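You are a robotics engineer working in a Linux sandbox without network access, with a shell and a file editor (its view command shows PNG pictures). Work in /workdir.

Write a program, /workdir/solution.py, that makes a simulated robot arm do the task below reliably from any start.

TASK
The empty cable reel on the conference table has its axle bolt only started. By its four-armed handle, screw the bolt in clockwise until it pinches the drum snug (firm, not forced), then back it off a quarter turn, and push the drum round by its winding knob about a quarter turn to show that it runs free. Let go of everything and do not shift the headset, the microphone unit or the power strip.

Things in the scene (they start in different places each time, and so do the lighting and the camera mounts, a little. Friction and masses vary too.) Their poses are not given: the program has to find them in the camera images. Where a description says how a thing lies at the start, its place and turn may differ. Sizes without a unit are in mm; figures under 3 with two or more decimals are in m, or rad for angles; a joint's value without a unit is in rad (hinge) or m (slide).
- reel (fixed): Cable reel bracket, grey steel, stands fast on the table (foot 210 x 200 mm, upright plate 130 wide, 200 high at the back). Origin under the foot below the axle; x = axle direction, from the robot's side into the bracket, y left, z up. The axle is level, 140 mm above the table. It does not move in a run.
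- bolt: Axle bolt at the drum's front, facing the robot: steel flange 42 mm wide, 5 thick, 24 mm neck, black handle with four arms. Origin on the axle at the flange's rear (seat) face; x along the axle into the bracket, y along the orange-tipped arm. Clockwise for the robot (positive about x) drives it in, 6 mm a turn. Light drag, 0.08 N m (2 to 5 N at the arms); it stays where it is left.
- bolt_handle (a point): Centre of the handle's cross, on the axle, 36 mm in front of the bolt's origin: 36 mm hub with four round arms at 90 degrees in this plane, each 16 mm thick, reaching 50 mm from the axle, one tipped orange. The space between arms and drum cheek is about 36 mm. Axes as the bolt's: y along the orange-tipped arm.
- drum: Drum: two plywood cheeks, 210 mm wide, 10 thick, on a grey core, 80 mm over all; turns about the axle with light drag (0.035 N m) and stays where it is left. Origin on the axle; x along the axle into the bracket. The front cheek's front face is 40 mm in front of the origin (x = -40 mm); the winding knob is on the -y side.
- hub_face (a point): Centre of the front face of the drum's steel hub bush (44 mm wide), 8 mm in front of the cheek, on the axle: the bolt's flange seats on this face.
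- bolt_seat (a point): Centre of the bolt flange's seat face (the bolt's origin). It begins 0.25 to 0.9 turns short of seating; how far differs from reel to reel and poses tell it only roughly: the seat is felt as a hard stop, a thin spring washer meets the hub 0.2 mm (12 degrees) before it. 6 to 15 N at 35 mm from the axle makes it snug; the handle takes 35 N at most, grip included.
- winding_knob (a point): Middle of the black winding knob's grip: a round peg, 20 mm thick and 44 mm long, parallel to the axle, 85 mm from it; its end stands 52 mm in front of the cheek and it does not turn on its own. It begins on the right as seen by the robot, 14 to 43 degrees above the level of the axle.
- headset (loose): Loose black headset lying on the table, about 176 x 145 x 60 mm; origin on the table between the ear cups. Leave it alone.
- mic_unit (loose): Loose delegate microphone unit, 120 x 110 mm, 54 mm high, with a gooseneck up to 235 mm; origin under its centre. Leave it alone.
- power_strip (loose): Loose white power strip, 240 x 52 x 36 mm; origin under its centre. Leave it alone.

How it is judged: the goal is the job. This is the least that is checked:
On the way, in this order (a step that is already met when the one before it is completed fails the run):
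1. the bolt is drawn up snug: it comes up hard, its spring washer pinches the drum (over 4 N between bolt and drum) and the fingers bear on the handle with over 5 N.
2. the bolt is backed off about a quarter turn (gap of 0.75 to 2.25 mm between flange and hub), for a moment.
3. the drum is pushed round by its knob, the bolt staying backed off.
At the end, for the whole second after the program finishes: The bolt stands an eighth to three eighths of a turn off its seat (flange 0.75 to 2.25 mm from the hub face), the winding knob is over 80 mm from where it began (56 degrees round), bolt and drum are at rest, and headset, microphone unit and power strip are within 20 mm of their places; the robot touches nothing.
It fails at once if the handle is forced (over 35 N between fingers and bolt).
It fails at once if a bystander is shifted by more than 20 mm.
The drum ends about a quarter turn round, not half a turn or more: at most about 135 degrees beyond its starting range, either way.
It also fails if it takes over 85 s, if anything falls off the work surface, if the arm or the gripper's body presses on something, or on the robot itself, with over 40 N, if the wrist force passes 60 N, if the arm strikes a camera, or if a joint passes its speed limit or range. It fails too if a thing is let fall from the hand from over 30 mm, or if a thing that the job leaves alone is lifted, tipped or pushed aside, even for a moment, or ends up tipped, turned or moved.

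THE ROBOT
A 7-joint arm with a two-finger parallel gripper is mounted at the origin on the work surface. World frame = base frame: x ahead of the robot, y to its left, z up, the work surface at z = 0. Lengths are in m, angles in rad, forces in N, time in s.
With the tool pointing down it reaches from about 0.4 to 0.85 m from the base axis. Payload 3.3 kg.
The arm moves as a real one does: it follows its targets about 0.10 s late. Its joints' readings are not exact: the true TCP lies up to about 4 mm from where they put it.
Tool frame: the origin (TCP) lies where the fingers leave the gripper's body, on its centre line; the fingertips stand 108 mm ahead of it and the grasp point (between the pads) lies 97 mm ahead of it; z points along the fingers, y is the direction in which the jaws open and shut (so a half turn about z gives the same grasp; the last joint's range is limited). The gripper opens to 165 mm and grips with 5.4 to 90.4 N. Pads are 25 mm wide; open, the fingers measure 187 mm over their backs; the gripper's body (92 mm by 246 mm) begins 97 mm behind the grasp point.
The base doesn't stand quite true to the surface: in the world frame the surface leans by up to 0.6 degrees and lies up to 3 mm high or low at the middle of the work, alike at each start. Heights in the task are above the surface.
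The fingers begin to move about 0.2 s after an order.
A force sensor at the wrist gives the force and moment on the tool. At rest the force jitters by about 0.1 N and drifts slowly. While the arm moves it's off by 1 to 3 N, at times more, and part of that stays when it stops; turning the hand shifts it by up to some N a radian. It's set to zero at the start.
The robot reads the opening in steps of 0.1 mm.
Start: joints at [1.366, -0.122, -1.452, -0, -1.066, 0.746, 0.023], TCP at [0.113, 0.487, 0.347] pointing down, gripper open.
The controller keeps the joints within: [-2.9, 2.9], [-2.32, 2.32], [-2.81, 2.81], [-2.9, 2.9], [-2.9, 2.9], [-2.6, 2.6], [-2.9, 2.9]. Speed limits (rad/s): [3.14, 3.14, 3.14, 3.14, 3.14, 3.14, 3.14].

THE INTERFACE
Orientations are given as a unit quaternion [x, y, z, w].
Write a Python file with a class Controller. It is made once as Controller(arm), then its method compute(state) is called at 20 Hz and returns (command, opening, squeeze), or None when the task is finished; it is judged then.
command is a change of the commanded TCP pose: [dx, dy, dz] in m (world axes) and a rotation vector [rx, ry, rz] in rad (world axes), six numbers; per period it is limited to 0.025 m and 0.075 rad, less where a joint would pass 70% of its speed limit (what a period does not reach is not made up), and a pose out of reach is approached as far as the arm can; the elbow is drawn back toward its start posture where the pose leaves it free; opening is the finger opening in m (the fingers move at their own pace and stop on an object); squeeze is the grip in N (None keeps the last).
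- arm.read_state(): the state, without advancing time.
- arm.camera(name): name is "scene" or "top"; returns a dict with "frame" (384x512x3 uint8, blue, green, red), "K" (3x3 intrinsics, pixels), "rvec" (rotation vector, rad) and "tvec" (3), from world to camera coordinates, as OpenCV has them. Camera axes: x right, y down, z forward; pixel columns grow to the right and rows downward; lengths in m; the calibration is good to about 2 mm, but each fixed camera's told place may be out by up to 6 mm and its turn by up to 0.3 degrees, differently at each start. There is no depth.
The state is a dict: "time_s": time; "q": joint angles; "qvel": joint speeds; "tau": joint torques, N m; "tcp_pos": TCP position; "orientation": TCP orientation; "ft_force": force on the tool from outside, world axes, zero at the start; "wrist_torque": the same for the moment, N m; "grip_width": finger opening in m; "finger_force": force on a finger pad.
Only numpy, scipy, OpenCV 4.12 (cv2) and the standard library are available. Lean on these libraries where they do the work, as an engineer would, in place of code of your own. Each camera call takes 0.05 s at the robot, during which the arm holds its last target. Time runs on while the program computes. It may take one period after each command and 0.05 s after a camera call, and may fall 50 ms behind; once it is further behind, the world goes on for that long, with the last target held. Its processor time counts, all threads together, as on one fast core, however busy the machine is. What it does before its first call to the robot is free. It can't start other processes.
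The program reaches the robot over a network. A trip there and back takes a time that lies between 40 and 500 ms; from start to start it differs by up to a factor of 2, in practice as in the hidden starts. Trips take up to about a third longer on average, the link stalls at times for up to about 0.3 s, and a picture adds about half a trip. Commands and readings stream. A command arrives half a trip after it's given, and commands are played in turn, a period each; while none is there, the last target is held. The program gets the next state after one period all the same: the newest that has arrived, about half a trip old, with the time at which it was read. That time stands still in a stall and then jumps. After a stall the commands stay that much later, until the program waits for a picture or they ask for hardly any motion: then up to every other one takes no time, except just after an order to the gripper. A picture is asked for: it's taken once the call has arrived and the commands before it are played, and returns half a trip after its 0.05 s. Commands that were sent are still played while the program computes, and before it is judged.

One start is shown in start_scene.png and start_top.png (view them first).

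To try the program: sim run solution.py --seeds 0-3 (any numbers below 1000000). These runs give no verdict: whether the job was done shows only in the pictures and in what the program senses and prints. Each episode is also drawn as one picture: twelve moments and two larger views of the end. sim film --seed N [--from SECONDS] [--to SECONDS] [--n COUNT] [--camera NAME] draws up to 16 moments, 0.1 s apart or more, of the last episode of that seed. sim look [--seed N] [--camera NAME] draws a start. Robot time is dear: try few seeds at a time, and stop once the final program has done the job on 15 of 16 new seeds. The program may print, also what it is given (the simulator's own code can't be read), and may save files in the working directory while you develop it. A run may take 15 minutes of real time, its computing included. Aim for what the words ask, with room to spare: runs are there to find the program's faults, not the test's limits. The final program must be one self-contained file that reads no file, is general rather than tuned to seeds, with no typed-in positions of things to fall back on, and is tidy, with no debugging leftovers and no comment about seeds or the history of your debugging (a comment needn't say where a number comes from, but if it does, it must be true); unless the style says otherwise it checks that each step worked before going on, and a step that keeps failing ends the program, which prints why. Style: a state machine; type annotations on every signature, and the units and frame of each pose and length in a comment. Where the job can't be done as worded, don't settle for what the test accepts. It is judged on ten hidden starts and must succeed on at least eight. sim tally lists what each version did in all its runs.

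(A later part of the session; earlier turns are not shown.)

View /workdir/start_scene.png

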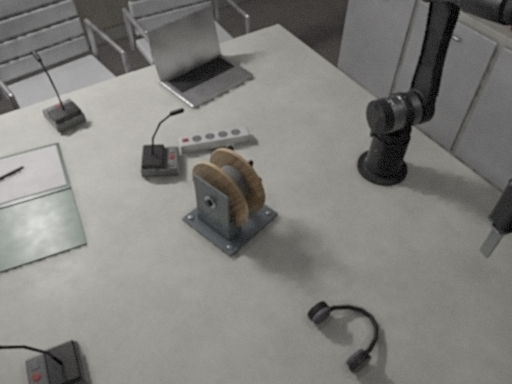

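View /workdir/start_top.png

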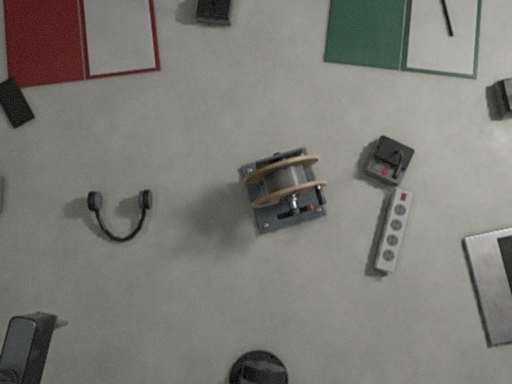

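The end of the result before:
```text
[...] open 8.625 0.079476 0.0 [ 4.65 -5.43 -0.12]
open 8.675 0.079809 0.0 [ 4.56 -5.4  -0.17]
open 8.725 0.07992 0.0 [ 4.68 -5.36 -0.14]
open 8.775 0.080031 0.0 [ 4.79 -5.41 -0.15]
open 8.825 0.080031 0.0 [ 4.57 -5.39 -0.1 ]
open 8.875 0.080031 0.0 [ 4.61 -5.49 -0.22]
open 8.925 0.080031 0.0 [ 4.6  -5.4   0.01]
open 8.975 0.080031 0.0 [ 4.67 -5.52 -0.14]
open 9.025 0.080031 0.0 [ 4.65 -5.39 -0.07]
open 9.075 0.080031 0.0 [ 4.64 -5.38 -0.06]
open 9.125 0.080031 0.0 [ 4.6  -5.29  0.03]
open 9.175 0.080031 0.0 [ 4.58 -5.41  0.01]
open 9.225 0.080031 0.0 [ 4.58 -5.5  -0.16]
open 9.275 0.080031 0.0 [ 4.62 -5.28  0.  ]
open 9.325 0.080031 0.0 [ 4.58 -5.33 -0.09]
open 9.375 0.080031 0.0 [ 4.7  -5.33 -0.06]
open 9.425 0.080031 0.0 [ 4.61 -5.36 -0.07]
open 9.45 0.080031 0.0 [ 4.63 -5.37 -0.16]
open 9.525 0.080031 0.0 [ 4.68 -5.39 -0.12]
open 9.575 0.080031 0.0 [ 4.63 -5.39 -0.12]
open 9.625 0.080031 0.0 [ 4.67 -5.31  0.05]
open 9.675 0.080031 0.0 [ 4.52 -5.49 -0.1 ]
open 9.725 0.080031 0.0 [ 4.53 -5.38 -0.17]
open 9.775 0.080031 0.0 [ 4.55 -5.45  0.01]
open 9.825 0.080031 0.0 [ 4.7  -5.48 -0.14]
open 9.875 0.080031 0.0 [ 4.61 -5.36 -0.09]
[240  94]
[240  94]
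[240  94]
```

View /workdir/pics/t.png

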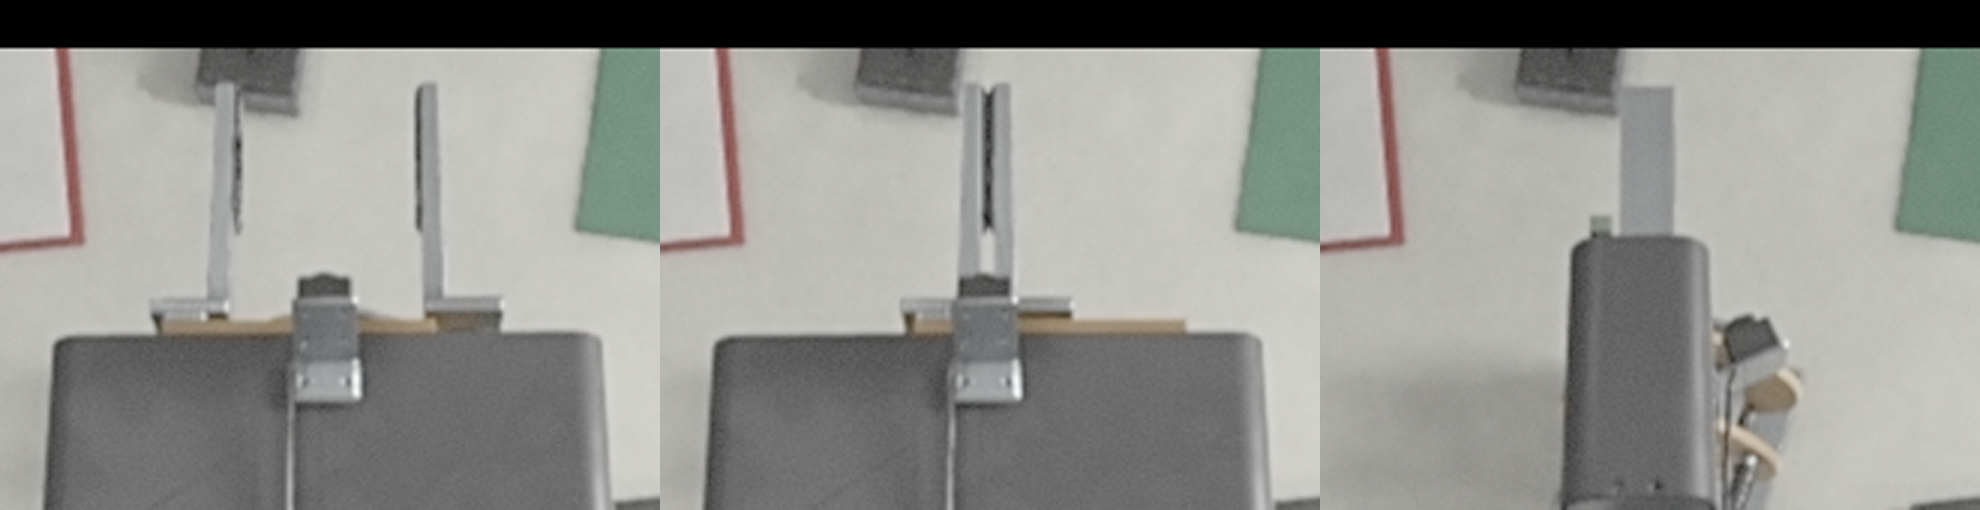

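```bash
cd /workdir; cat > dev/per0.py <<'E'
import numpy as np, pickle, glob, cv2, time
from scipy.optimize import least_squares
def maps(im):
    im=im.astype(np.float32); im=im*(128/np.median(im.reshape(-1,3),0)).astype(np.float32)
    b,g,r=cv2.split(im); s=b+g+r+30
    return (g-b)/s,(r-g)/s,s
T=[]
for f in sorted(glob.glob('data/cap_*.pkl')):
    d=pickle.load(open(f,'rb'))
    for n in ('top','scene'):
        im=np.mean([x['frame'] for x in d[n]],0)
        a,b,s=maps(im)
        w=np.minimum(a,b*1.5)
        m=(cv2.blur(w,(3,3))>.04).astype(np.uint8)
        y,x=np.nonzero(m); cx,cy=int(np.median(x)),int(np.median(y)); print(m.sum(), np.percentile(a[m>0],[10,50,90]), np.percentile(b[m>0],[10,50,90]))
        sl=np.s_[cy-60:cy+60,cx-60:cx+60]
        T.append(cv2.resize(np.vstack([np.clip(a[sl]*1500+50,0,255),np.clip(b[sl]*1000+50,0,255)]).astype(np.uint8),None,fx=2.5,fy=2.5))
cv2.imwrite('pics/t.png',np.vstack([np.hstack(T[:6]),np.hstack(T[6:])]))
E
python3 dev/per0.py
```

View /workdir/pics/t.png

```text
1193 [0.04511164 0.05629572 0.08036174] [0.02947184 0.03831597 0.06045091]
707 [0.04265568 0.04885944 0.0559197 ] [0.02895929 0.0341784  0.03963233]
1798 [0.05719841 0.06870773 0.09257486] [0.02873037 0.03495861 0.05048136]
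2858 [0.05770004 0.07684475 0.09663002] [0.03106046 0.04303388 0.05661213]
1531 [0.04284262 0.05564882 0.07760907] [0.03249472 0.04257717 0.06528603]
numpy/_core/fromnumeric.py:3860: RuntimeWarning: Mean of empty slice.
  return _methods._mean(a, axis=axis, dtype=dtype,
numpy/_core/_methods.py:144: RuntimeWarning: invalid value encountered in scalar divide
  ret = ret.dtype.type(ret / rcount)
Traceback (most recent call last):
  File "/workdir/dev/per0.py", line 15, in <module>
    y,x=np.nonzero(m); cx,cy=int(np.median(x)),int(np.median(y)); print(m.sum(), np.percentile(a[m>0],[10,50,90]), np.percentile(b[m>0],[10,50,90]))
                             ~~~^^^^^^^^^^^^^^
ValueError: cannot convert float NaN to integer
```

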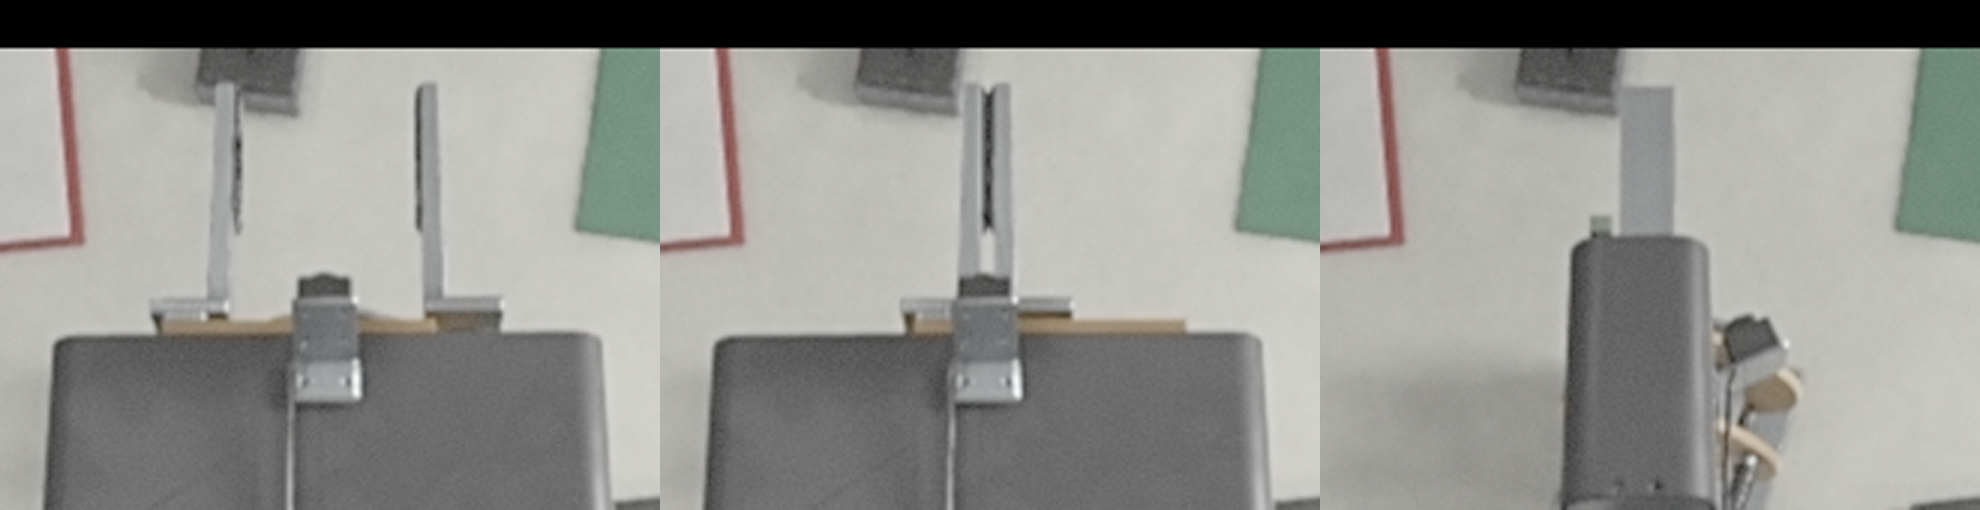

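```bash
cd /workdir; sed -i 's/>\.04)/>.02)/' dev/per0.py; python3 dev/per0.py
```

View /workdir/pics/t.png

```text
1969 [0.02900982 0.047874   0.07346721] [0.01810726 0.03224885 0.05748617]
1572 [0.02706032 0.04238348 0.05343783] [0.01776036 0.0287309  0.03850217]
2666 [0.03704694 0.06298114 0.08553059] [0.01880527 0.03177041 0.04602367]
3744 [0.03837833 0.07213034 0.09505531] [0.01961753 0.0387935  0.0550967 ]
2397 [0.02597231 0.0467271  0.07214402] [0.02078434 0.03643849 0.06138654]
819 [0.02187199 0.0265867  0.03107207] [0.01883792 0.02318521 0.02772934]
1496 [0.02498022 0.03765894 0.04945174] [0.02264581 0.03245321 0.04194748]
2346 [0.02839097 0.04904125 0.0618752 ] [0.02365634 0.03765406 0.05013323]
1833 [0.02527067 0.04140295 0.05381573] [0.02582029 0.03690337 0.04851423]
2208 [0.0243637  0.03969995 0.05856623] [0.0231256  0.03968968 0.055314  ]
2061 [0.03682784 0.05611474 0.08380748] [0.01612719 0.02606108 0.04570667]
1719 [0.02700743 0.03807432 0.04812757] [0.01518002 0.02163256 0.07241598]
```

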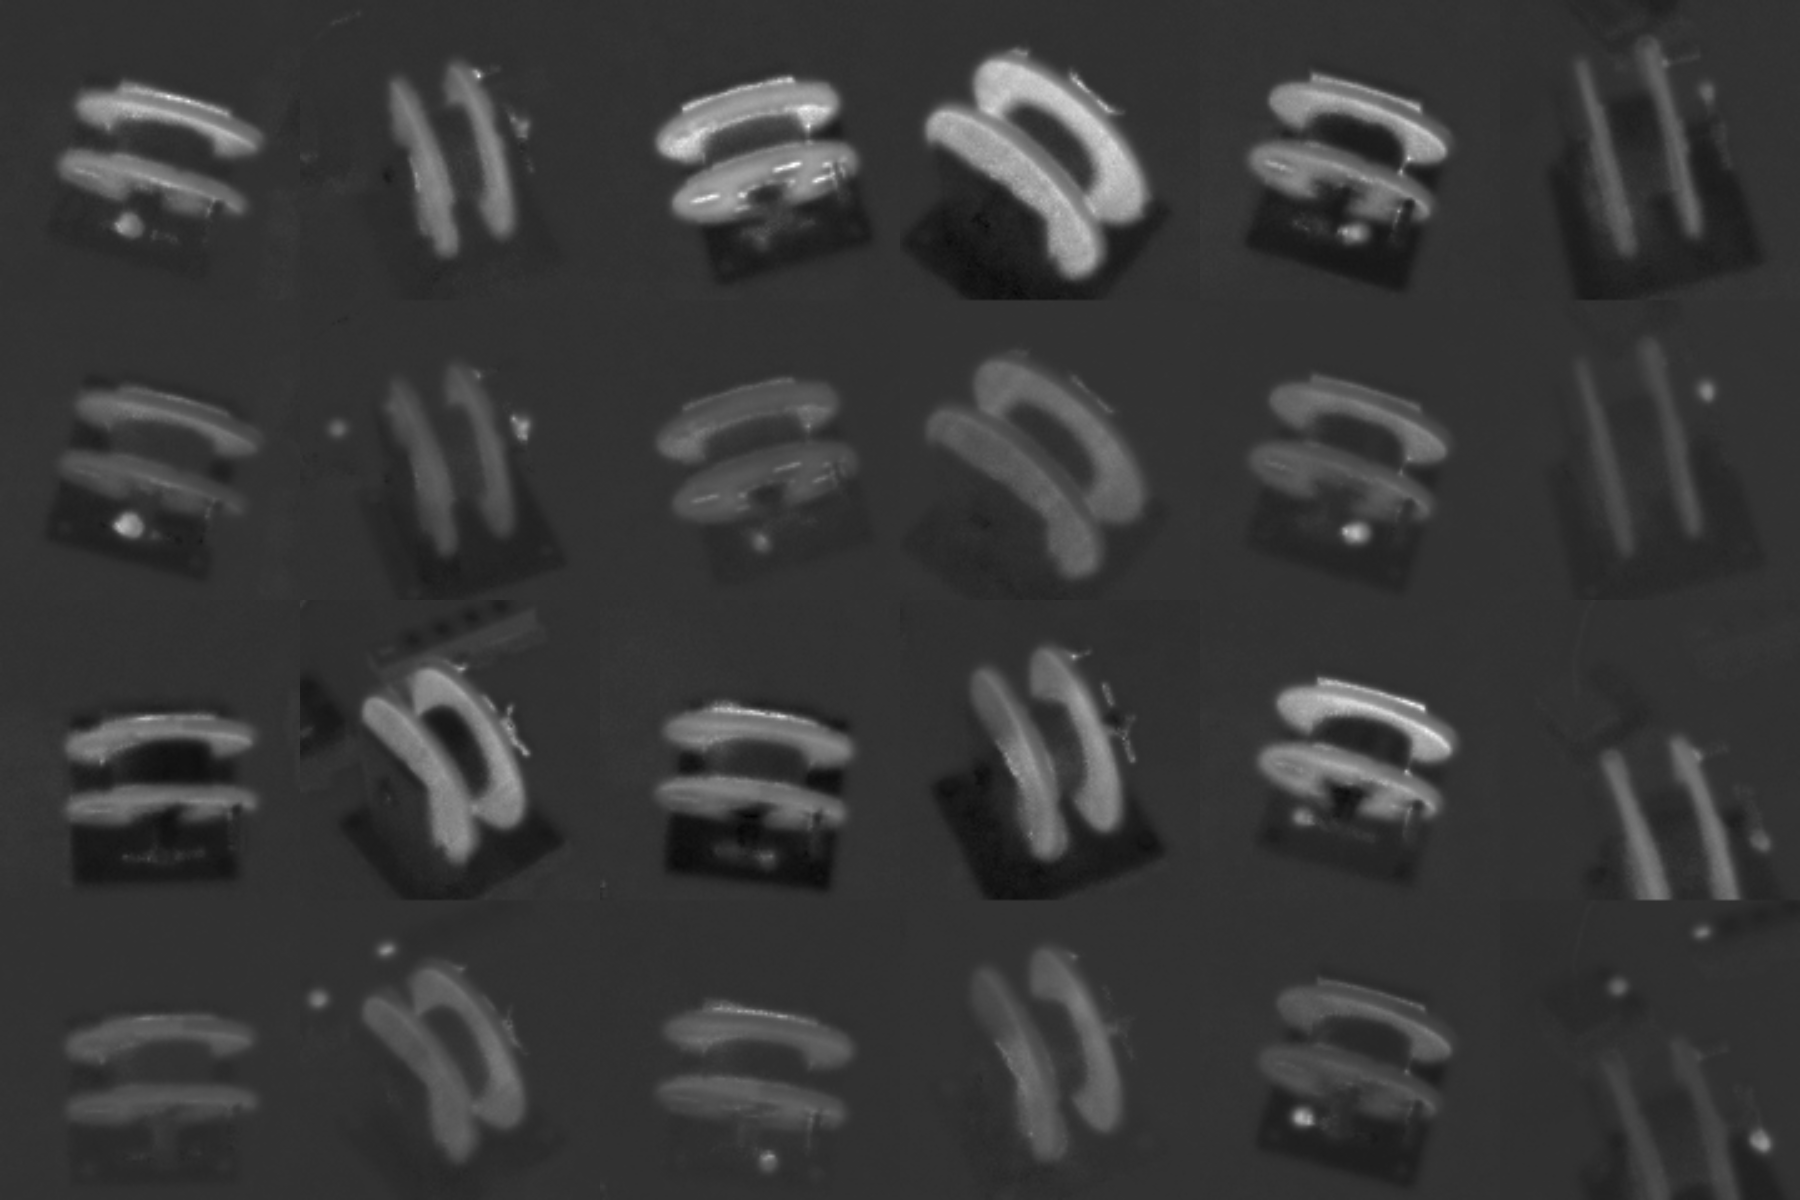

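```bash
cd /workdir; cat > dev/vis.py <<'E'
import numpy as np, cv2
from scipy.optimize import least_squares
AXLE_Z=0.14
P=dict(core=0.062,plate0=0.052,plate1=0.062,foot0=-0.125,footz=0.01)
RING=np.linspace(0,2*np.pi,40,endpoint=False)
def disc(x0,x1,r,y=0.,z=0.):
    return np.vstack([np.c_[np.full(40,x),y+r*np.cos(RING),z+r*np.sin(RING)] for x in(x0,x1)])
def box(x0,x1,w,z0,z1):
    return np.array([[x,y,z-AXLE_Z] for x in(x0,x1) for y in(-w/2,w/2) for z in(z0,z1)])
def toworld(pose,pts):
    c,s=np.cos(pose[2]),np.sin(pose[2])
    return pts@np.array([[c,s,0],[-s,c,0],[0,0,1]])+[pose[0],pose[1],AXLE_Z]
class View:
    def __init__(s,shots):
        c=shots[0]; s.K=c['K']; s.R=cv2.Rodrigues(np.array(c['rvec']))[0]; s.t=np.array(c['tvec']); s.eye=-s.R.T@s.t
        im=np.mean([x['frame'] for x in shots],0,dtype=np.float32); s.raw=im
        im=im*(100/np.median(im[::4,::4].reshape(-1,3),0)).astype(np.float32)
        b,g,r=cv2.split(im); s.grey=cv2.cvtColor(im,cv2.COLOR_BGR2GRAY)
        n=cv2.GaussianBlur(s.grey,(0,0),1.5)+20
        s.yel=cv2.GaussianBlur(g-b,(0,0),.7)/n; s.red=cv2.GaussianBlur(r-g,(0,0),.7)/n
    def proj(s,p):
        q=(p@s.R.T+s.t)@s.K.T; return q[...,:2]/q[...,2:]
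    def back(s,uv,z):
        d=s.R.T@np.linalg.solve(s.K,[uv[0],uv[1],1]); return s.eye+d*(z-s.eye[2])/d[2]
    def render(s,pose,parts,corner,size,ss=4):
        img=np.zeros((size*ss,size*ss),np.uint8)
        ex=(s.eye[0]-pose[0])*np.cos(pose[2])+(s.eye[1]-pose[1])*np.sin(pose[2])
        key=lambda p:-9 if p[0][:,2].max()<-0.11 else -abs(np.clip(ex,p[0][:,0].min(),p[0][:,0].max())-ex)
        for pts,val in sorted(parts,key=key):
            uv=(s.proj(toworld(pose,pts))-corner+.5)*ss-.5
            cv2.fillConvexPoly(img,cv2.convexHull(np.round(uv*16).astype(np.int32)),val,cv2.LINE_8,4)
        return cv2.resize(img,(size,size),interpolation=cv2.INTER_AREA).astype(np.float32)/255
def reel(wood,steel,P=P):
    return [(box(P['foot0'],P['foot0']+.21,.2,0,P['footz']),steel),(box(P['plate0'],P['plate1'],.13,0,.2),steel),(disc(.03,.04,.105),wood),(disc(-.03,.03,P['core']),steel),(disc(-.04,-.03,.105),wood),(disc(-.048,-.04,.022),steel),(disc(-.08,-.048,.012),steel)]
def find(v):
    m=((v.yel>.05)&(v.red>.25*v.yel)&(v.red<1.5*v.yel)).astype(np.float32)
    d=cv2.blur(m,(61,61)); y,x=np.unravel_index(d.argmax(),d.shape)
    ys,xs=np.nonzero(m); k=np.hypot(xs-x,ys-y)<55
    return v.back((xs[k].mean(),ys[k].mean()),AXLE_Z)
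def resid(v,pose,corner,size,blur,P=P):
    obs=v.obs
    a=cv2.GaussianBlur(v.render(pose,reel(255,0,P),corner,size),(0,0),np.hypot(1.4,blur)).ravel()
    b=cv2.GaussianBlur(v.render(pose,reel(0,255,P),corner,size),(0,0),np.hypot(1.4,blur)).ravel()
    A=np.c_[a,b,np.ones_like(a)]
    return obs-A@np.linalg.solve(A.T@A+1e-3*np.eye(3),A.T@obs)
def crop(img,corner,size):
    return cv2.getRectSubPix(img,(size,size),(corner[0]+(size-1)/2,corner[1]+(size-1)/2))
def fit(v,pose,size=140):
    corner=np.round(v.proj(toworld(pose,np.zeros(3)))-size/2)
    for blur in(4,0.01):
        v.obs=cv2.GaussianBlur(crop(v.yel+.5*v.red,corner,size),(0,0),blur).ravel()
        h=np.array([.001,.001,.01])
        f=lambda p:resid(v,p,corner,size,blur)
        jac=lambda p:np.array([(f(p+d)-f(p-d))/(2*d.sum()) for d in np.diag(h)]).T
        r=least_squares(f,pose,jac,x_scale=h,xtol=1e-4,ftol=1e-4,max_nfev=12); pose=r.x
    v.corner=corner
    return pose,1-2*r.cost/(v.obs.var()*v.obs.size)
E
cat > dev/t1.py <<'E'
import sys,pickle,glob,time; sys.path.insert(0,'dev')
from vis import *
T=[];V=[]
for f in sorted(glob.glob('data/cap_*.pkl')):
    d=pickle.load(open(f,'rb')); t=time.process_time()
    top,sc=View(d['top']),View(d['scene'])
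    c=find(top); p,q=fit(top,np.array([c[0],c[1],0])); p2,q2=fit(sc,p)
    print(p.round(4),(p2-p).round(4),round(q,2),round(q2,2),np.arctan2(p[1],p[0]),time.process_time()-t)
    V+=[(top,p),(sc,p2)]
keys=list(P); x0=np.array([P[k] for k in keys])
f=lambda x:np.concatenate([resid(v,p,v.corner,140,.01,dict(zip(keys,x))) for v,p in V])
r=least_squares(f,x0,lambda p:np.array([(f(p+d)-f(p-d))/.002 for d in np.eye(5)*.001]).T,max_nfev=10); print(dict(zip(keys,r.x)))
for v,p in V:
    im=cv2.resize(crop(np.clip(v.raw*1.4,0,255),v.corner,140),None,fx=3,fy=3,interpolation=cv2.INTER_CUBIC).clip(0,255).astype(np.uint8)
    for pts,_ in reel(0,0,dict(zip(keys,r.x))):
        uv=(v.proj(toworld(p,pts))-v.corner+.5)*3-.5
        cv2.polylines(im,[cv2.convexHull(np.round(uv*16).astype(np.int32))],True,(0,255,0),1,cv2.LINE_AA,4)
    T.append(im)
cv2.imwrite('pics/t.png',np.vstack([np.hstack(T[i:i+4]) for i in(0,4,8)]))
E
python3 dev/t1.py
```

View /workdir/pics/t.png

```text
[ 0.549  -0.132  -0.2276] [-0.0079  0.0112 -0.0282] 0.74 0.84 -0.23602383496133172 0.7554367769999999
[0.6507 0.2039 0.2736] [ 0.0119 -0.0088  0.0019] 0.85 0.87 0.3036238691786621 0.9741935450000001
[ 0.7204 -0.0055 -0.2877] [-0.0135 -0.0042  0.0067] 0.75 0.74 -0.007660156467430018 0.9605507019999999
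[ 0.5733 -0.0984  0.0607] [ 0.0022  0.0046 -0.0002] 0.86 0.89 -0.1699785971051942 0.5759685599999997
[ 0.5718  0.0535 -0.1324] [ 0.0018 -0.0052  0.0209] 0.79 0.81 0.09322179354540616 0.8613823290000004
[ 0.7004  0.0031 -0.243 ] [-0.0052 -0.0073 -0.0127] 0.8 0.79 0.0043953835254295 0.9282292029999999
{'core': np.float64(0.04999956497996605), 'plate0': np.float64(0.054836022506391455), 'plate1': np.float64(0.06679177252681309), 'foot0': np.float64(-0.11150389254319802), 'footz': np.float64(0.00807850741517955)}
```

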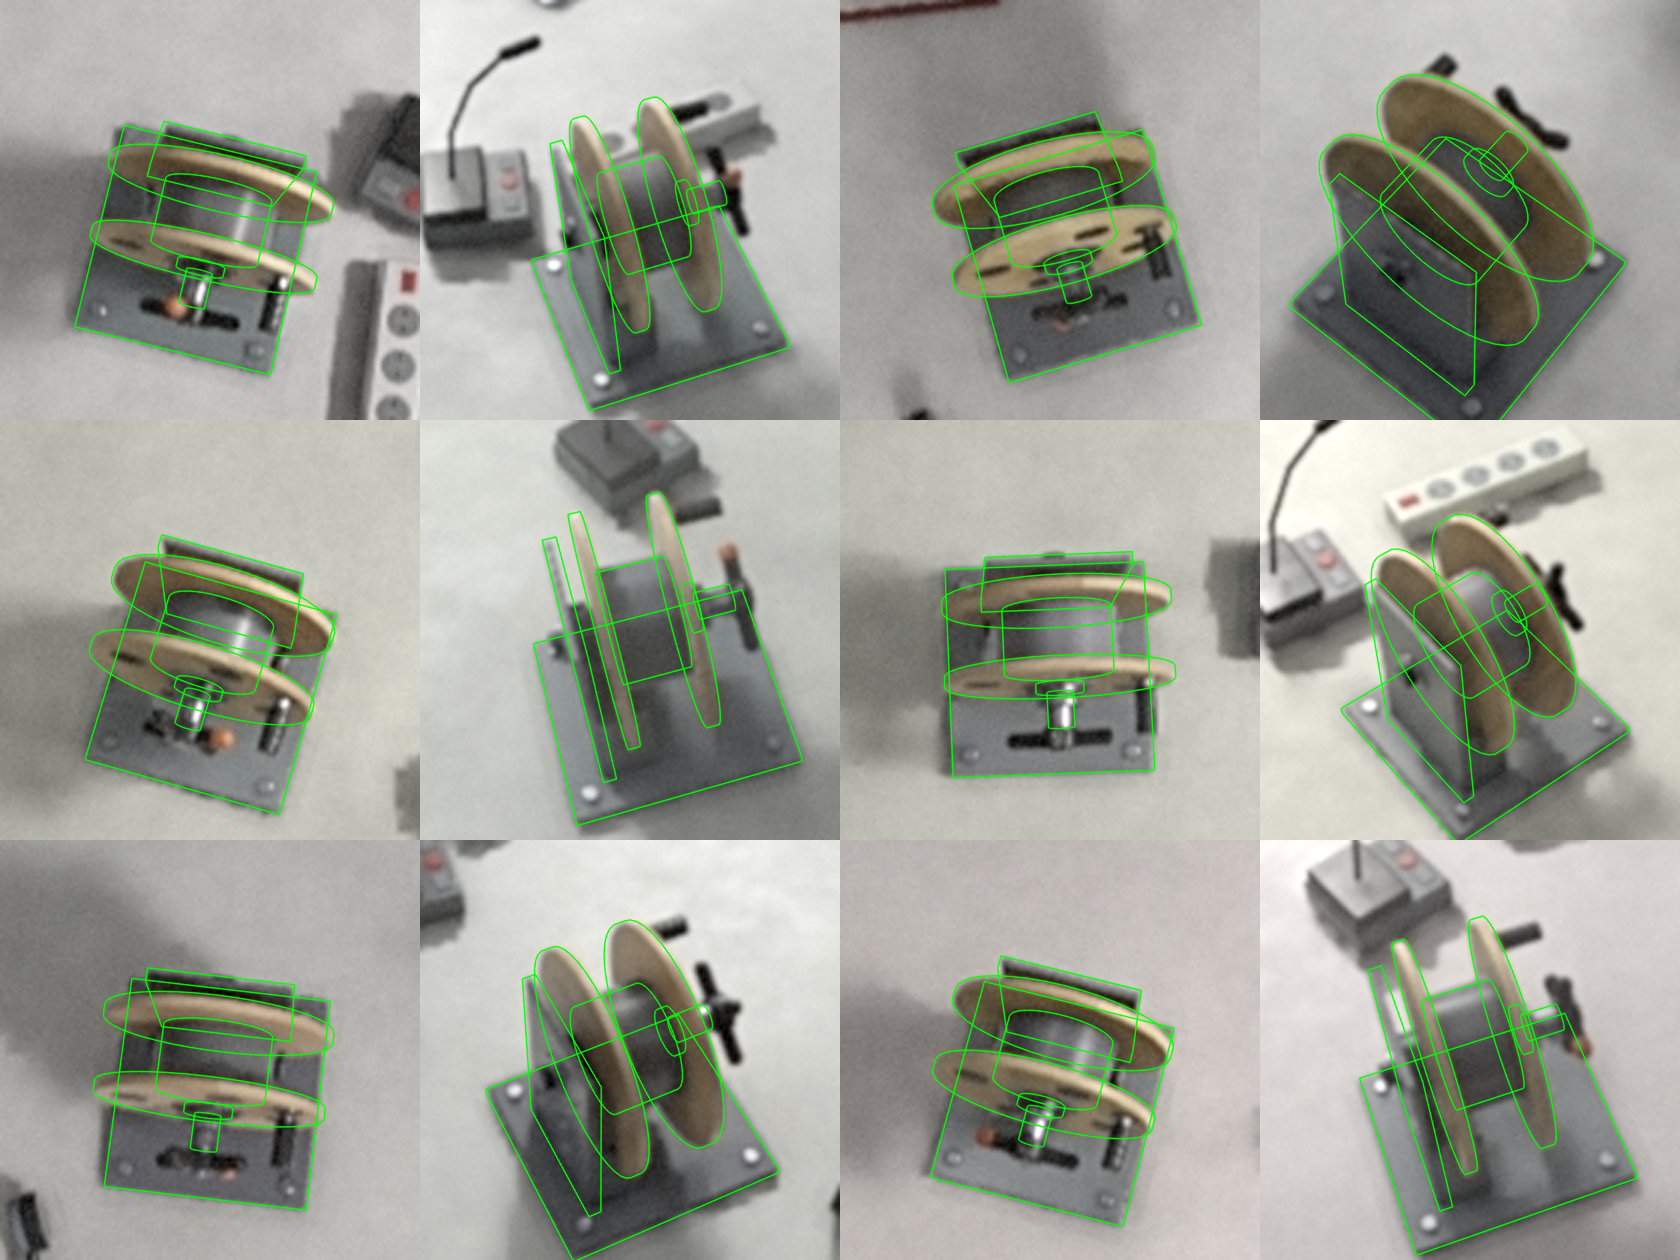

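```bash
cd /workdir; sed -i 's/^P=dict.*/P=dict(core=0.05,plate0=0.056,plate1=0.068,foot0=-0.11,footz=0.009)/' dev/vis.py; cat dev/base.py dev/vis.py > dev/e2.py; cat >> dev/e2.py <<'E'
class Controller(Base):
    name='e2'
    def push(s,d,v,dist,fmax,tag):
        yield from s.wait(.7); f0=s.st['ft_force'].copy(); s.tag=tag; w0=s.st['grip_width']
        for i in range(int(dist/v*20)):
            if np.linalg.norm(s.st['ft_force']-f0)>fmax or abs(s.st['grip_width']-w0)>.016: break
            s.p=s.p+d*v/20; yield np.r_[d*v/20,0,0,0]
        yield from s.wait(1)
    def run(s):
        top,sc=[View([s.arm.camera(n) for _ in range(2)]) for n in('top','scene')]
        c=find(top); p,q=fit(top,np.array([c[0],c[1],0])); p2,q2=fit(sc,p); p=(p+p2)/2; print(p)
        W=lambda x,y,z:toworld(p,np.array([x,y,z])); ax=W(1,0,0)-W(0,0,0)
        s.op=.12; s.sq=5.4
        R=down(p[2]+np.pi/2)
        yield from s.move(W(-.04-.071-.018,.02,.3),R)
        yield from s.move(W(-.04-.071-.018,.02,.08+.108)); p0=s.p.copy()
        yield from s.push(ax,.008,.04,15,'back5')
        s.sq=10; s.tag='sq10'; yield from s.wait(1);s.sq=5.4; s.tag='sq5'; yield from s.wait(1); s.tag='ret'
        yield from s.move(p0,v=.04)
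        s.sq=60; s.tag=''
        yield from s.push(ax,.005,.04,15,'back60'); s.tag=''
        yield from s.move(p0,v=.04); s.sq=5.4
        yield from s.move(s.p+[0,0,.05]); yield from s.move(s.p+ax*.055);yield from s.move(s.p-[0,0,.05])
        yield from s.push(-ax,.008,.04,15,'pad5'); s.tag=''
        yield from s.move(s.p+ax*.02,v=.04); yield from s.move(s.p+[0,0,.05])
E
sim run dev/e2.py --seeds 0; cat > dev/v2.py <<'E'
import numpy as np,pickle
log,pics=pickle.load(open('data/e2.pkl','rb'))
tag=None;ax=np.array([np.cos(-.29),np.sin(-.29),0])
for i,l in enumerate(log):
    if l['tag']!=tag:
        tag=l['tag']
        if tag in('back5','back60','pad5'): l0=l
    if tag and i%2==0: print(tag,round(l['time_s'],2),'cmd %.1f act %.1f w %.1f ff %.1f'%(1e3*(l['p']-l0['p'])@ax,1e3*(l['tcp_pos']-l0['tcp_pos'])@ax,1e3*l['grip_width'],l['finger_force']),(l['ft_force']-l0['ft_force']).round(1))
E
python3 dev/v2.py
```

```text
seed 0: ran (31.11 s, 0.22 s of it while the program computed)
  peaks (forces smoothed over 0.04 s; joint_speed as a share of its limit): {'wrist_N': 24.12, 'joint_speed': 0.18}
  printed:
    [ 0.71383359 -0.00855394 -0.28321625]
seed 0 drawn, picture: /workdir/pics/film_8_0.png
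1 run
back5 6.08 cmd 0.0 act 0.0 w 120.0 ff 0.0 [0. 0. 0.]
back5 6.18 cmd 0.8 act 0.1 w 120.0 ff 0.0 [-0.  -0.1  0.2]
back5 6.28 cmd 1.6 act 0.2 w 120.0 ff 0.0 [-0.3 -0.1 -0. ]
back5 6.38 cmd 2.4 act 0.4 w 120.0 ff 0.0 [-0.3 -0.2  0.1]
back5 6.48 cmd 3.2 act 1.1 w 120.0 ff 0.0 [-0.4 -0.2  0.1]
back5 6.58 cmd 4.0 act 2.3 w 120.0 ff 0.0 [-0.2 -0.2  0.2]
back5 6.68 cmd 4.8 act 3.4 w 120.0 ff 0.0 [ 0.2 -0.1  0.3]
back5 6.78 cmd 5.6 act 4.3 w 120.0 ff 0.0 [-0.3 -0.   0.2]
back5 6.88 cmd 6.4 act 5.2 w 120.0 ff 0.0 [-0.2  0.1  0.3]
back5 6.98 cmd 7.2 act 6.1 w 120.0 ff 0.0 [-0.3  0.1  0.3]
back5 7.08 cmd 8.0 act 6.9 w 120.0 ff 0.0 [-0.2 -0.   0.1]
back5 7.18 cmd 8.8 act 7.7 w 120.0 ff 0.0 [-0.4  0.2  0.4]
back5 7.28 cmd 9.6 act 8.5 w 120.0 ff 0.0 [-0.   0.1  0.1]
back5 7.38 cmd 10.4 act 9.4 w 120.0 ff 0.0 [-0.1 -0.2  0.2]
back5 7.48 cmd 11.2 act 10.1 w 120.0 ff 0.0 [ 0.  -0.1  0. ]
back5 7.58 cmd 12.0 act 11.0 w 120.0 ff 0.0 [ 0.2 -0.1  0.1]
back5 7.68 cmd 12.8 act 11.8 w 120.0 ff 0.0 [-0.1 -0.1  0.2]
back5 7.78 cmd 13.6 act 12.5 w 120.0 ff 0.0 [ 0.2  0.2 -0.1]
back5 7.88 cmd 14.4 act 13.3 w 120.0 ff 0.0 [ 0.1 -0.1  0.4]
back5 7.98 cmd 15.2 act 14.2 w 120.0 ff 0.0 [-0.1 -0.2  0.1]
back5 8.08 cmd 16.0 act 14.9 w 120.0 ff 0.0 [0.2 0.1 0.2]
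back5 8.18 cmd 16.8 act 15.8 w 120.0 ff 0.0 [ 0.  -0.   0.2]
back5 8.28 cmd 17.6 act 16.5 w 120.0 ff 0.5 [-0.8  0.5  0.8]
back5 8.38 cmd 18.4 act 16.7 w 120.0 ff 1.3 [-2.6  1.1  2. ]
back5 8.48 cmd 19.2 act 16.8 w 120.0 ff 2.4 [-4.6  1.8  3.3]
back5 8.58 cmd 20.0 act 17.0 w 119.9 ff 3.4 [-6.4  2.6  4.3]
back5 8.68 cmd 20.8 act 17.2 w 119.9 ff 4.1 [-7.7  2.9  5.1]
back5 8.78 cmd 21.6 act 17.4 w 119.9 ff 4.8 [-8.6  3.5  6. ]
back5 8.88 cmd 22.4 act 17.5 w 119.9 ff 5.5 [-10.2   3.8   6.8]
back5 8.98 cmd 23.2 act 18.0 w 119.1 ff 5.5 [-10.4   3.6   7.1]
back5 9.08 cmd 24.0 act 18.7 w 117.7 ff 5.5 [-10.6   3.5   7. ]
back5 9.18 cmd 24.8 act 19.5 w 116.1 ff 5.5 [-10.4   3.6   7. ]
back5 9.28 cmd 25.6 act 20.3 w 114.6 ff 5.5 [-10.3   3.6   7. ]
back5 9.38 cmd 26.4 act 21.1 w 113.0 ff 5.5 [-10.1   3.8   6.9]
back5 9.45 cmd 27.2 act 21.6 w 111.9 ff 5.5 [-10.3   3.7   6.9]
back5 9.58 cmd 28.0 act 22.6 w 110.0 ff 5.5 [-10.1   3.5   6.8]
back5 9.68 cmd 28.8 act 23.0 w 109.2 ff 5.5 [-10.2   3.5   6.8]
back5 9.78 cmd 29.6 act 23.8 w 107.7 ff 5.5 [-10.3   3.4   6.8]
back5 9.88 cmd 30.4 act 24.5 w 106.1 ff 5.5 [-10.3   3.4   6.8]
back5 9.98 cmd 31.2 act 25.3 w 104.5 ff 5.5 [-10.4   3.6   6.9]
back5 10.08 cmd 31.2 act 26.1 w 102.9 ff 5.5 [-10.2   3.8   6.9]
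back5 10.18 cmd 31.2 act 26.9 w 101.3 ff 5.5 [-10.1   3.8   6.9]
back5 10.28 cmd 31.2 act 27.4 w 100.5 ff 5.5 [-10.    3.6   6.9]
back5 10.38 cmd 31.2 act 27.4 w 100.3 ff 5.5 [-10.2   3.6   7. ]
back5 10.48 cmd 31.2 act 27.4 w 100.3 ff 5.5 [-10.1   3.6   6.9]
back5 10.58 cmd 31.2 act 27.4 w 100.3 ff 5.5 [-10.1   3.6   6.9]
back5 10.68 cmd 31.2 act 27.4 w 100.3 ff 5.5 [-10.1   3.7   6.9]
back5 10.78 cmd 31.2 act 27.4 w 100.3 ff 5.5 [-10.2   3.5   6.9]
back5 10.88 cmd 31.2 act 27.4 w 100.3 ff 5.5 [-10.2   3.7   7.1]
back5 10.98 cmd 31.2 act 27.4 w 100.3 ff 5.5 [-10.    3.6   6.9]
sq10 11.08 cmd 31.2 act 27.4 w 100.3 ff 5.5 [-10.1   3.5   6.8]
sq10 11.18 cmd 31.2 act 25.0 w 106.8 ff 10.2 [-18.9   7.1  14. ]
sq10 11.28 cmd 31.2 act 25.0 w 106.9 ff 10.1 [-18.4   6.8  13.4]
sq10 11.38 cmd 31.2 act 25.0 w 106.9 ff 10.2 [-19.2   6.9  13.4]
sq10 11.48 cmd 31.2 act 25.0 w 106.9 ff 10.1 [-18.6   7.   13.4]
sq10 11.58 cmd 31.2 act 25.0 w 106.9 ff 10.2 [-18.9   7.   13.4]
sq10 11.68 cmd 31.2 act 25.0 w 106.9 ff 10.2 [-18.7   7.   13.6]
sq10 11.78 cmd 31.2 act 25.0 w 106.9 ff 10.2 [-18.6   7.   13.5]
sq10 11.88 cmd 31.2 act 25.0 w 106.9 ff 10.2 [-18.8   7.   13.5]
sq10 11.98 cmd 31.2 act 25.0 w 106.9 ff 10.2 [-18.6   7.   13.5]
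sq5 12.08 cmd 31.2 act 25.0 w 106.9 ff 10.2 [-18.8   7.   13.6]
sq5 12.18 cmd 31.2 act 26.7 w 102.3 ff 5.5 [-10.6   3.4   6.3]
sq5 12.28 cmd 31.2 act 26.7 w 102.5 ff 5.5 [-10.6   3.4   5.4]
sq5 12.38 cmd 31.2 act 26.7 w 102.3 ff 5.4 [-10.1   3.5   5.5]
sq5 12.48 cmd 31.2 act 26.7 w 102.5 ff 5.5 [-10.5   3.5   5.7]
sq5 12.58 cmd 31.2 act 26.7 w 102.3 ff 5.5 [-10.1   3.4   5.5]
sq5 12.68 cmd 31.2 act 26.7 w 102.3 ff 5.5 [-10.3   3.4   5.5]
sq5 12.78 cmd 31.2 act 26.7 w 102.3 ff 5.5 [-10.3   3.4   5.7]
sq5 12.88 cmd 31.2 act 26.7 w 102.3 ff 5.5 [-10.2   3.5   5.7]
sq5 12.98 cmd 31.2 act 26.7 w 102.3 ff 5.5 [-10.3   3.5   5.7]
ret 13.08 cmd 30.6 act 26.7 w 102.3 ff 5.5 [-10.2   3.4   5.7]
ret 13.18 cmd 28.9 act 26.7 w 102.3 ff 5.5 [-10.2   3.5   5.6]
ret 13.28 cmd 26.3 act 26.7 w 102.3 ff 5.5 [-10.4   3.3   5.5]
ret 13.38 cmd 23.0 act 26.3 w 102.8 ff 5.5 [-9.9  3.9  5.6]
ret 13.48 cmd 19.3 act 24.6 w 106.1 ff 5.5 [-10.4   4.1   5.8]
ret 13.58 cmd 15.4 act 21.5 w 112.3 ff 5.5 [-10.    3.8   5.8]
ret 13.68 cmd 11.5 act 18.3 w 118.4 ff 4.1 [-7.8  2.6  3.9]
ret 13.78 cmd 7.8 act 16.9 w 119.8 ff 1.1 [-1.9  0.7 -0. ]
ret 13.88 cmd 4.5 act 15.6 w 120.0 ff 0.0 [ 0.  -0.5  0.2]
ret 13.98 cmd 1.9 act 11.3 w 120.0 ff 0.0 [-0.4  0.1  1.1]
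ret 14.08 cmd 0.2 act 5.9 w 120.0 ff 0.0 [-1.1 -0.   0.7]
ret 14.18 cmd -0.4 act 3.1 w 120.0 ff 0.0 [-0.2 -0.   0.5]
back60 14.98 cmd 0.2 act -0.0 w 120.0 ff 0.0 [-0.1  0.1  0. ]
back60 15.08 cmd 0.7 act -0.0 w 120.0 ff 0.0 [-0.1  0.2  0.1]
back60 15.18 cmd 1.2 act -0.0 w 120.0 ff 0.0 [-0.1  0.1  0.1]
back60 15.28 cmd 1.7 act -0.0 w 120.0 ff 0.0 [-0.1  0.1  0.3]
back60 15.38 cmd 2.2 act 0.2 w 120.0 ff 0.0 [-0.2 -0.2 -0.2]
back60 15.48 cmd 2.7 act 0.7 w 120.0 ff 0.0 [-0.4  0.2  0.1]
back60 15.58 cmd 3.2 act 1.6 w 120.0 ff 0.0 [ 0.  -0.2 -0. ]
back60 15.68 cmd 3.7 act 2.4 w 120.0 ff 0.0 [ 0.5  0.1 -0.1]
back60 15.78 cmd 4.2 act 3.2 w 120.0 ff 0.0 [ 0.4  0.3 -0.1]
back60 15.88 cmd 4.7 act 3.8 w 120.0 ff 0.0 [ 0.2  0.2 -0.1]
back60 15.98 cmd 5.2 act 4.4 w 120.0 ff 0.0 [ 0.1  0.4 -0.1]
back60 16.08 cmd 5.7 act 4.9 w 120.0 ff 0.0 [ 0.1  0.2 -0.1]
back60 16.18 cmd 6.2 act 5.5 w 120.0 ff 0.0 [-0.1  0.2  0. ]
back60 16.28 cmd 6.7 act 5.9 w 120.0 ff 0.0 [-0.2  0.3 -0.1]
back60 16.38 cmd 7.2 act 6.4 w 120.0 ff 0.0 [-0.3  0.1  0.2]
back60 16.48 cmd 7.7 act 6.9 w 120.0 ff 0.0 [ 0.1  0.2 -0. ]
back60 16.58 cmd 8.2 act 7.2 w 120.0 ff 0.0 [-0.1  0.3  0. ]
back60 16.68 cmd 8.7 act 7.6 w 120.0 ff 0.0 [-0.3  0.4 -0.1]
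back60 16.78 cmd 9.2 act 8.1 w 120.0 ff 0.0 [-0.2  0.3 -0.1]
back60 16.88 cmd 9.7 act 8.6 w 120.0 ff 0.0 [0.2 0.2 0. ]
back60 16.98 cmd 10.2 act 9.1 w 120.0 ff 0.0 [0.2 0.2 0.1]
back60 17.08 cmd 10.7 act 9.6 w 120.0 ff 0.0 [0.1 0.1 0.3]
back60 17.18 cmd 11.2 act 10.1 w 120.0 ff 0.0 [-0.1  0.2  0.1]
back60 17.28 cmd 11.7 act 10.6 w 120.0 ff 0.0 [-0.   0.2  0.1]
back60 17.38 cmd 12.2 act 11.1 w 120.0 ff 0.0 [ 0.1 -0.1 -0. ]
back60 17.48 cmd 12.7 act 11.6 w 120.0 ff 0.0 [-0.1 -0.1 -0.3]
back60 17.58 cmd 13.2 act 12.1 w 120.0 ff 0.0 [-0.2 -0.1 -0.2]
back60 17.68 cmd 13.7 act 12.6 w 120.0 ff 0.0 [-0.5  0.  -0.2]
back60 17.78 cmd 14.2 act 13.1 w 120.0 ff 0.0 [-0.3  0.  -0.2]
back60 17.88 cmd 14.7 act 13.6 w 120.0 ff 0.0 [-0.3  0.2 -0.2]
back60 17.98 cmd 15.2 act 14.1 w 120.0 ff 0.0 [-0.3  0.2 -0.1]
back60 18.08 cmd 15.7 act 14.6 w 120.0 ff 0.0 [ 0.   0.2 -0.1]
back60 18.18 cmd 16.2 act 15.1 w 120.0 ff 0.0 [-0.   0.  -0.2]
back60 18.28 cmd 16.7 act 15.6 w 120.0 ff 0.0 [ 0.1  0.1 -0.2]
back60 18.38 cmd 17.2 act 16.1 w 120.0 ff 0.0 [0.2 0.2 0.1]
back60 18.48 cmd 17.7 act 16.4 w 120.0 ff 0.4 [-0.8  0.2  0.6]
back60 18.58 cmd 18.2 act 16.5 w 120.0 ff 1.0 [-1.8  0.7  1.4]
back60 18.68 cmd 18.7 act 16.6 w 120.0 ff 1.7 [-3.2  1.2  2.2]
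back60 18.78 cmd 19.2 act 16.8 w 120.0 ff 2.5 [-4.8  1.8  3.3]
back60 18.88 cmd 19.7 act 16.9 w 119.9 ff 3.2 [-5.9  2.   4.1]
back60 18.98 cmd 20.2 act 17.0 w 119.9 ff 3.6 [-6.7  2.1  4.4]
back60 19.08 cmd 20.7 act 17.1 w 119.9 ff 4.1 [-7.6  2.5  5. ]
back60 19.18 cmd 21.2 act 17.2 w 119.9 ff 4.5 [-8.4  2.7  5.7]
back60 19.28 cmd 21.7 act 17.3 w 119.9 ff 4.9 [-9.2  3.2  6. ]
back60 19.38 cmd 22.2 act 17.4 w 119.9 ff 5.3 [-9.9  3.6  6.5]
back60 19.48 cmd 22.7 act 17.5 w 119.9 ff 5.7 [-10.7   3.8   6.8]
back60 19.58 cmd 23.2 act 17.6 w 119.9 ff 6.1 [-11.2   4.2   7.5]
back60 19.68 cmd 23.5 act 17.7 w 119.9 ff 6.5 [-12.1   4.5   8. ]
back60 19.78 cmd 23.5 act 17.8 w 119.9 ff 6.9 [-12.6   4.9   8.6]
back60 19.88 cmd 23.5 act 17.9 w 119.9 ff 7.3 [-13.5   5.    9. ]
back60 19.98 cmd 23.5 act 18.0 w 119.9 ff 7.3 [-13.5   5.    8.9]
back60 20.08 cmd 23.5 act 17.9 w 119.9 ff 7.3 [-13.5   5.    8.9]
back60 20.18 cmd 23.5 act 17.9 w 119.9 ff 7.3 [-13.4   5.    8.9]
back60 20.28 cmd 23.5 act 18.0 w 119.9 ff 7.3 [-13.5   4.9   9. ]
back60 20.38 cmd 23.5 act 18.0 w 119.9 ff 7.3 [-13.4   5.1   8.9]
back60 20.48 cmd 23.5 act 17.9 w 119.9 ff 7.3 [-13.4   5.    8.9]
back60 20.58 cmd 23.5 act 17.9 w 119.9 ff 7.3 [-13.4   5.1   8.9]
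pad5 23.28 cmd -0.4 act -0.2 w 120.0 ff 0.0 [-0.4 -0.1 -0.3]
pad5 23.38 cmd -1.2 act -0.1 w 120.0 ff 0.0 [ 0.2 -0.1 -0.2]
pad5 23.48 cmd -2.0 act -0.4 w 120.0 ff 0.0 [ 0.2  0.1 -0.2]
pad5 23.58 cmd -2.8 act -0.8 w 120.0 ff 0.0 [ 0.4  0.  -0.2]
pad5 23.68 cmd -3.6 act -1.2 w 120.0 ff 0.0 [-0.1 -0.1  0.1]
pad5 23.78 cmd -4.4 act -2.1 w 120.0 ff 0.0 [ 0.4 -0.1  0.1]
pad5 23.88 cmd -5.2 act -3.1 w 120.0 ff 0.0 [ 0.2 -0.1 -0.3]
pad5 23.98 cmd -6.0 act -4.1 w 120.0 ff 0.0 [ 0.2 -0.1 -0.2]
pad5 24.08 cmd -6.8 act -5.0 w 120.0 ff 0.0 [ 0.3 -0.1 -0.5]
pad5 24.18 cmd -7.6 act -5.9 w 120.0 ff 0.0 [ 0.3 -0.1 -0.3]
pad5 24.28 cmd -8.4 act -6.7 w 120.0 ff 0.0 [ 0.6 -0.  -0.2]
pad5 24.38 cmd -9.2 act -7.5 w 120.0 ff 0.0 [ 0.3 -0.3 -0.2]
pad5 24.48 cmd -10.0 act -8.3 w 120.0 ff 0.0 [ 0.2 -0.2 -0.3]
pad5 24.58 cmd -10.8 act -9.1 w 120.0 ff 0.0 [ 0.3 -0.   0. ]
pad5 24.68 cmd -11.6 act -9.9 w 120.0 ff 0.0 [-0.   0.2 -0. ]
pad5 24.78 cmd -12.4 act -10.8 w 120.0 ff 0.0 [-0.2  0.1 -0.1]
pad5 24.88 cmd -13.2 act -11.5 w 120.0 ff 0.0 [ 0.1  0.1 -0. ]
pad5 24.98 cmd -14.0 act -12.3 w 120.0 ff 0.0 [ 0.  -0.1 -0.1]
pad5 25.08 cmd -14.8 act -13.1 w 120.0 ff 0.0 [ 0.1  0.1 -0.5]
pad5 25.18 cmd -15.6 act -13.9 w 120.0 ff 0.0 [ 0.1 -0.2 -0.3]
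pad5 25.28 cmd -16.4 act -14.7 w 120.0 ff 0.0 [ 0.1 -0.3 -0.1]
pad5 25.38 cmd -17.2 act -15.5 w 120.0 ff 0.0 [ 0.1 -0.  -0.4]
pad5 25.48 cmd -18.0 act -16.3 w 120.0 ff 0.0 [ 0.2  0.  -0.1]
pad5 25.58 cmd -18.8 act -17.1 w 120.0 ff 0.0 [ 0.5 -0.1 -0.3]
pad5 25.68 cmd -19.6 act -17.4 w 120.0 ff 0.2 [ 0.1 -0.  -0.2]
pad5 25.78 cmd -20.4 act -17.6 w 120.0 ff 1.0 [ 2.1 -0.3 -0.8]
pad5 25.88 cmd -21.2 act -17.7 w 120.0 ff 1.6 [ 3.4 -0.5 -0.6]
pad5 25.98 cmd -22.0 act -17.9 w 120.0 ff 2.4 [ 4.6 -2.3 -0.8]
pad5 26.08 cmd -22.8 act -18.0 w 120.1 ff 3.4 [ 6.7 -2.2 -1.8]
pad5 26.18 cmd -23.6 act -18.2 w 120.1 ff 4.0 [ 7.8 -2.7 -3. ]
pad5 26.28 cmd -24.4 act -18.4 w 120.1 ff 4.2 [ 8.  -3.1 -3.6]
pad5 26.38 cmd -25.2 act -18.5 w 120.1 ff 4.8 [ 9.  -3.8 -4.4]
pad5 26.48 cmd -26.0 act -18.7 w 120.1 ff 5.4 [10.5 -4.  -5.1]
pad5 26.58 cmd -26.8 act -19.2 w 121.1 ff 5.4 [10.3 -4.  -5. ]
pad5 26.68 cmd -27.6 act -20.0 w 122.8 ff 5.4 [10.3 -3.7 -5.2]
pad5 26.78 cmd -28.4 act -20.8 w 124.3 ff 5.4 [10.5 -4.1 -5.3]
pad5 26.88 cmd -29.2 act -21.7 w 126.0 ff 5.4 [10.3 -3.9 -5.3]
pad5 26.92 cmd -30.0 act -21.9 w 126.5 ff 5.4 [10.4 -3.8 -5.4]
pad5 26.92 cmd -30.8 act -21.9 w 126.5 ff 5.4 [10.4 -3.8 -5.4]
pad5 27.18 cmd -31.6 act -23.5 w 129.8 ff 5.4 [10.6 -3.8 -5.5]
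pad5 27.28 cmd -32.4 act -23.8 w 130.2 ff 5.4 [10.8 -3.8 -5.6]
pad5 27.38 cmd -33.2 act -24.6 w 131.8 ff 5.4 [10.6 -3.7 -5.6]
pad5 27.48 cmd -34.0 act -25.4 w 133.4 ff 5.4 [10.6 -3.6 -5.3]
pad5 27.58 cmd -34.8 act -26.2 w 135.1 ff 5.4 [10.6 -3.6 -5.4]
pad5 27.68 cmd -35.2 act -27.0 w 136.8 ff 5.4 [10.5 -3.7 -5.8]
pad5 27.78 cmd -35.2 act -27.8 w 138.4 ff 5.4 [10.4 -3.5 -5.5]
pad5 27.88 cmd -35.2 act -28.7 w 140.0 ff 5.4 [10.4 -3.6 -5.7]
pad5 27.98 cmd -35.2 act -29.4 w 141.6 ff 5.4 [10.1 -3.7 -5.7]
pad5 28.08 cmd -35.2 act -29.6 w 142.0 ff 5.4 [10.5 -3.7 -5.6]
pad5 28.18 cmd -35.2 act -29.6 w 142.0 ff 5.4 [10.3 -3.7 -5.6]
pad5 28.28 cmd -35.2 act -29.6 w 142.0 ff 5.4 [10.2 -3.6 -5.4]
pad5 28.38 cmd -35.2 act -29.6 w 142.0 ff 5.4 [10.3 -3.7 -5.5]
pad5 28.48 cmd -35.2 act -29.6 w 142.0 ff 5.4 [10.3 -3.7 -5.4]
pad5 28.58 cmd -35.2 act -29.6 w 142.0 ff 5.4 [10.4 -3.6 -5.5]
```

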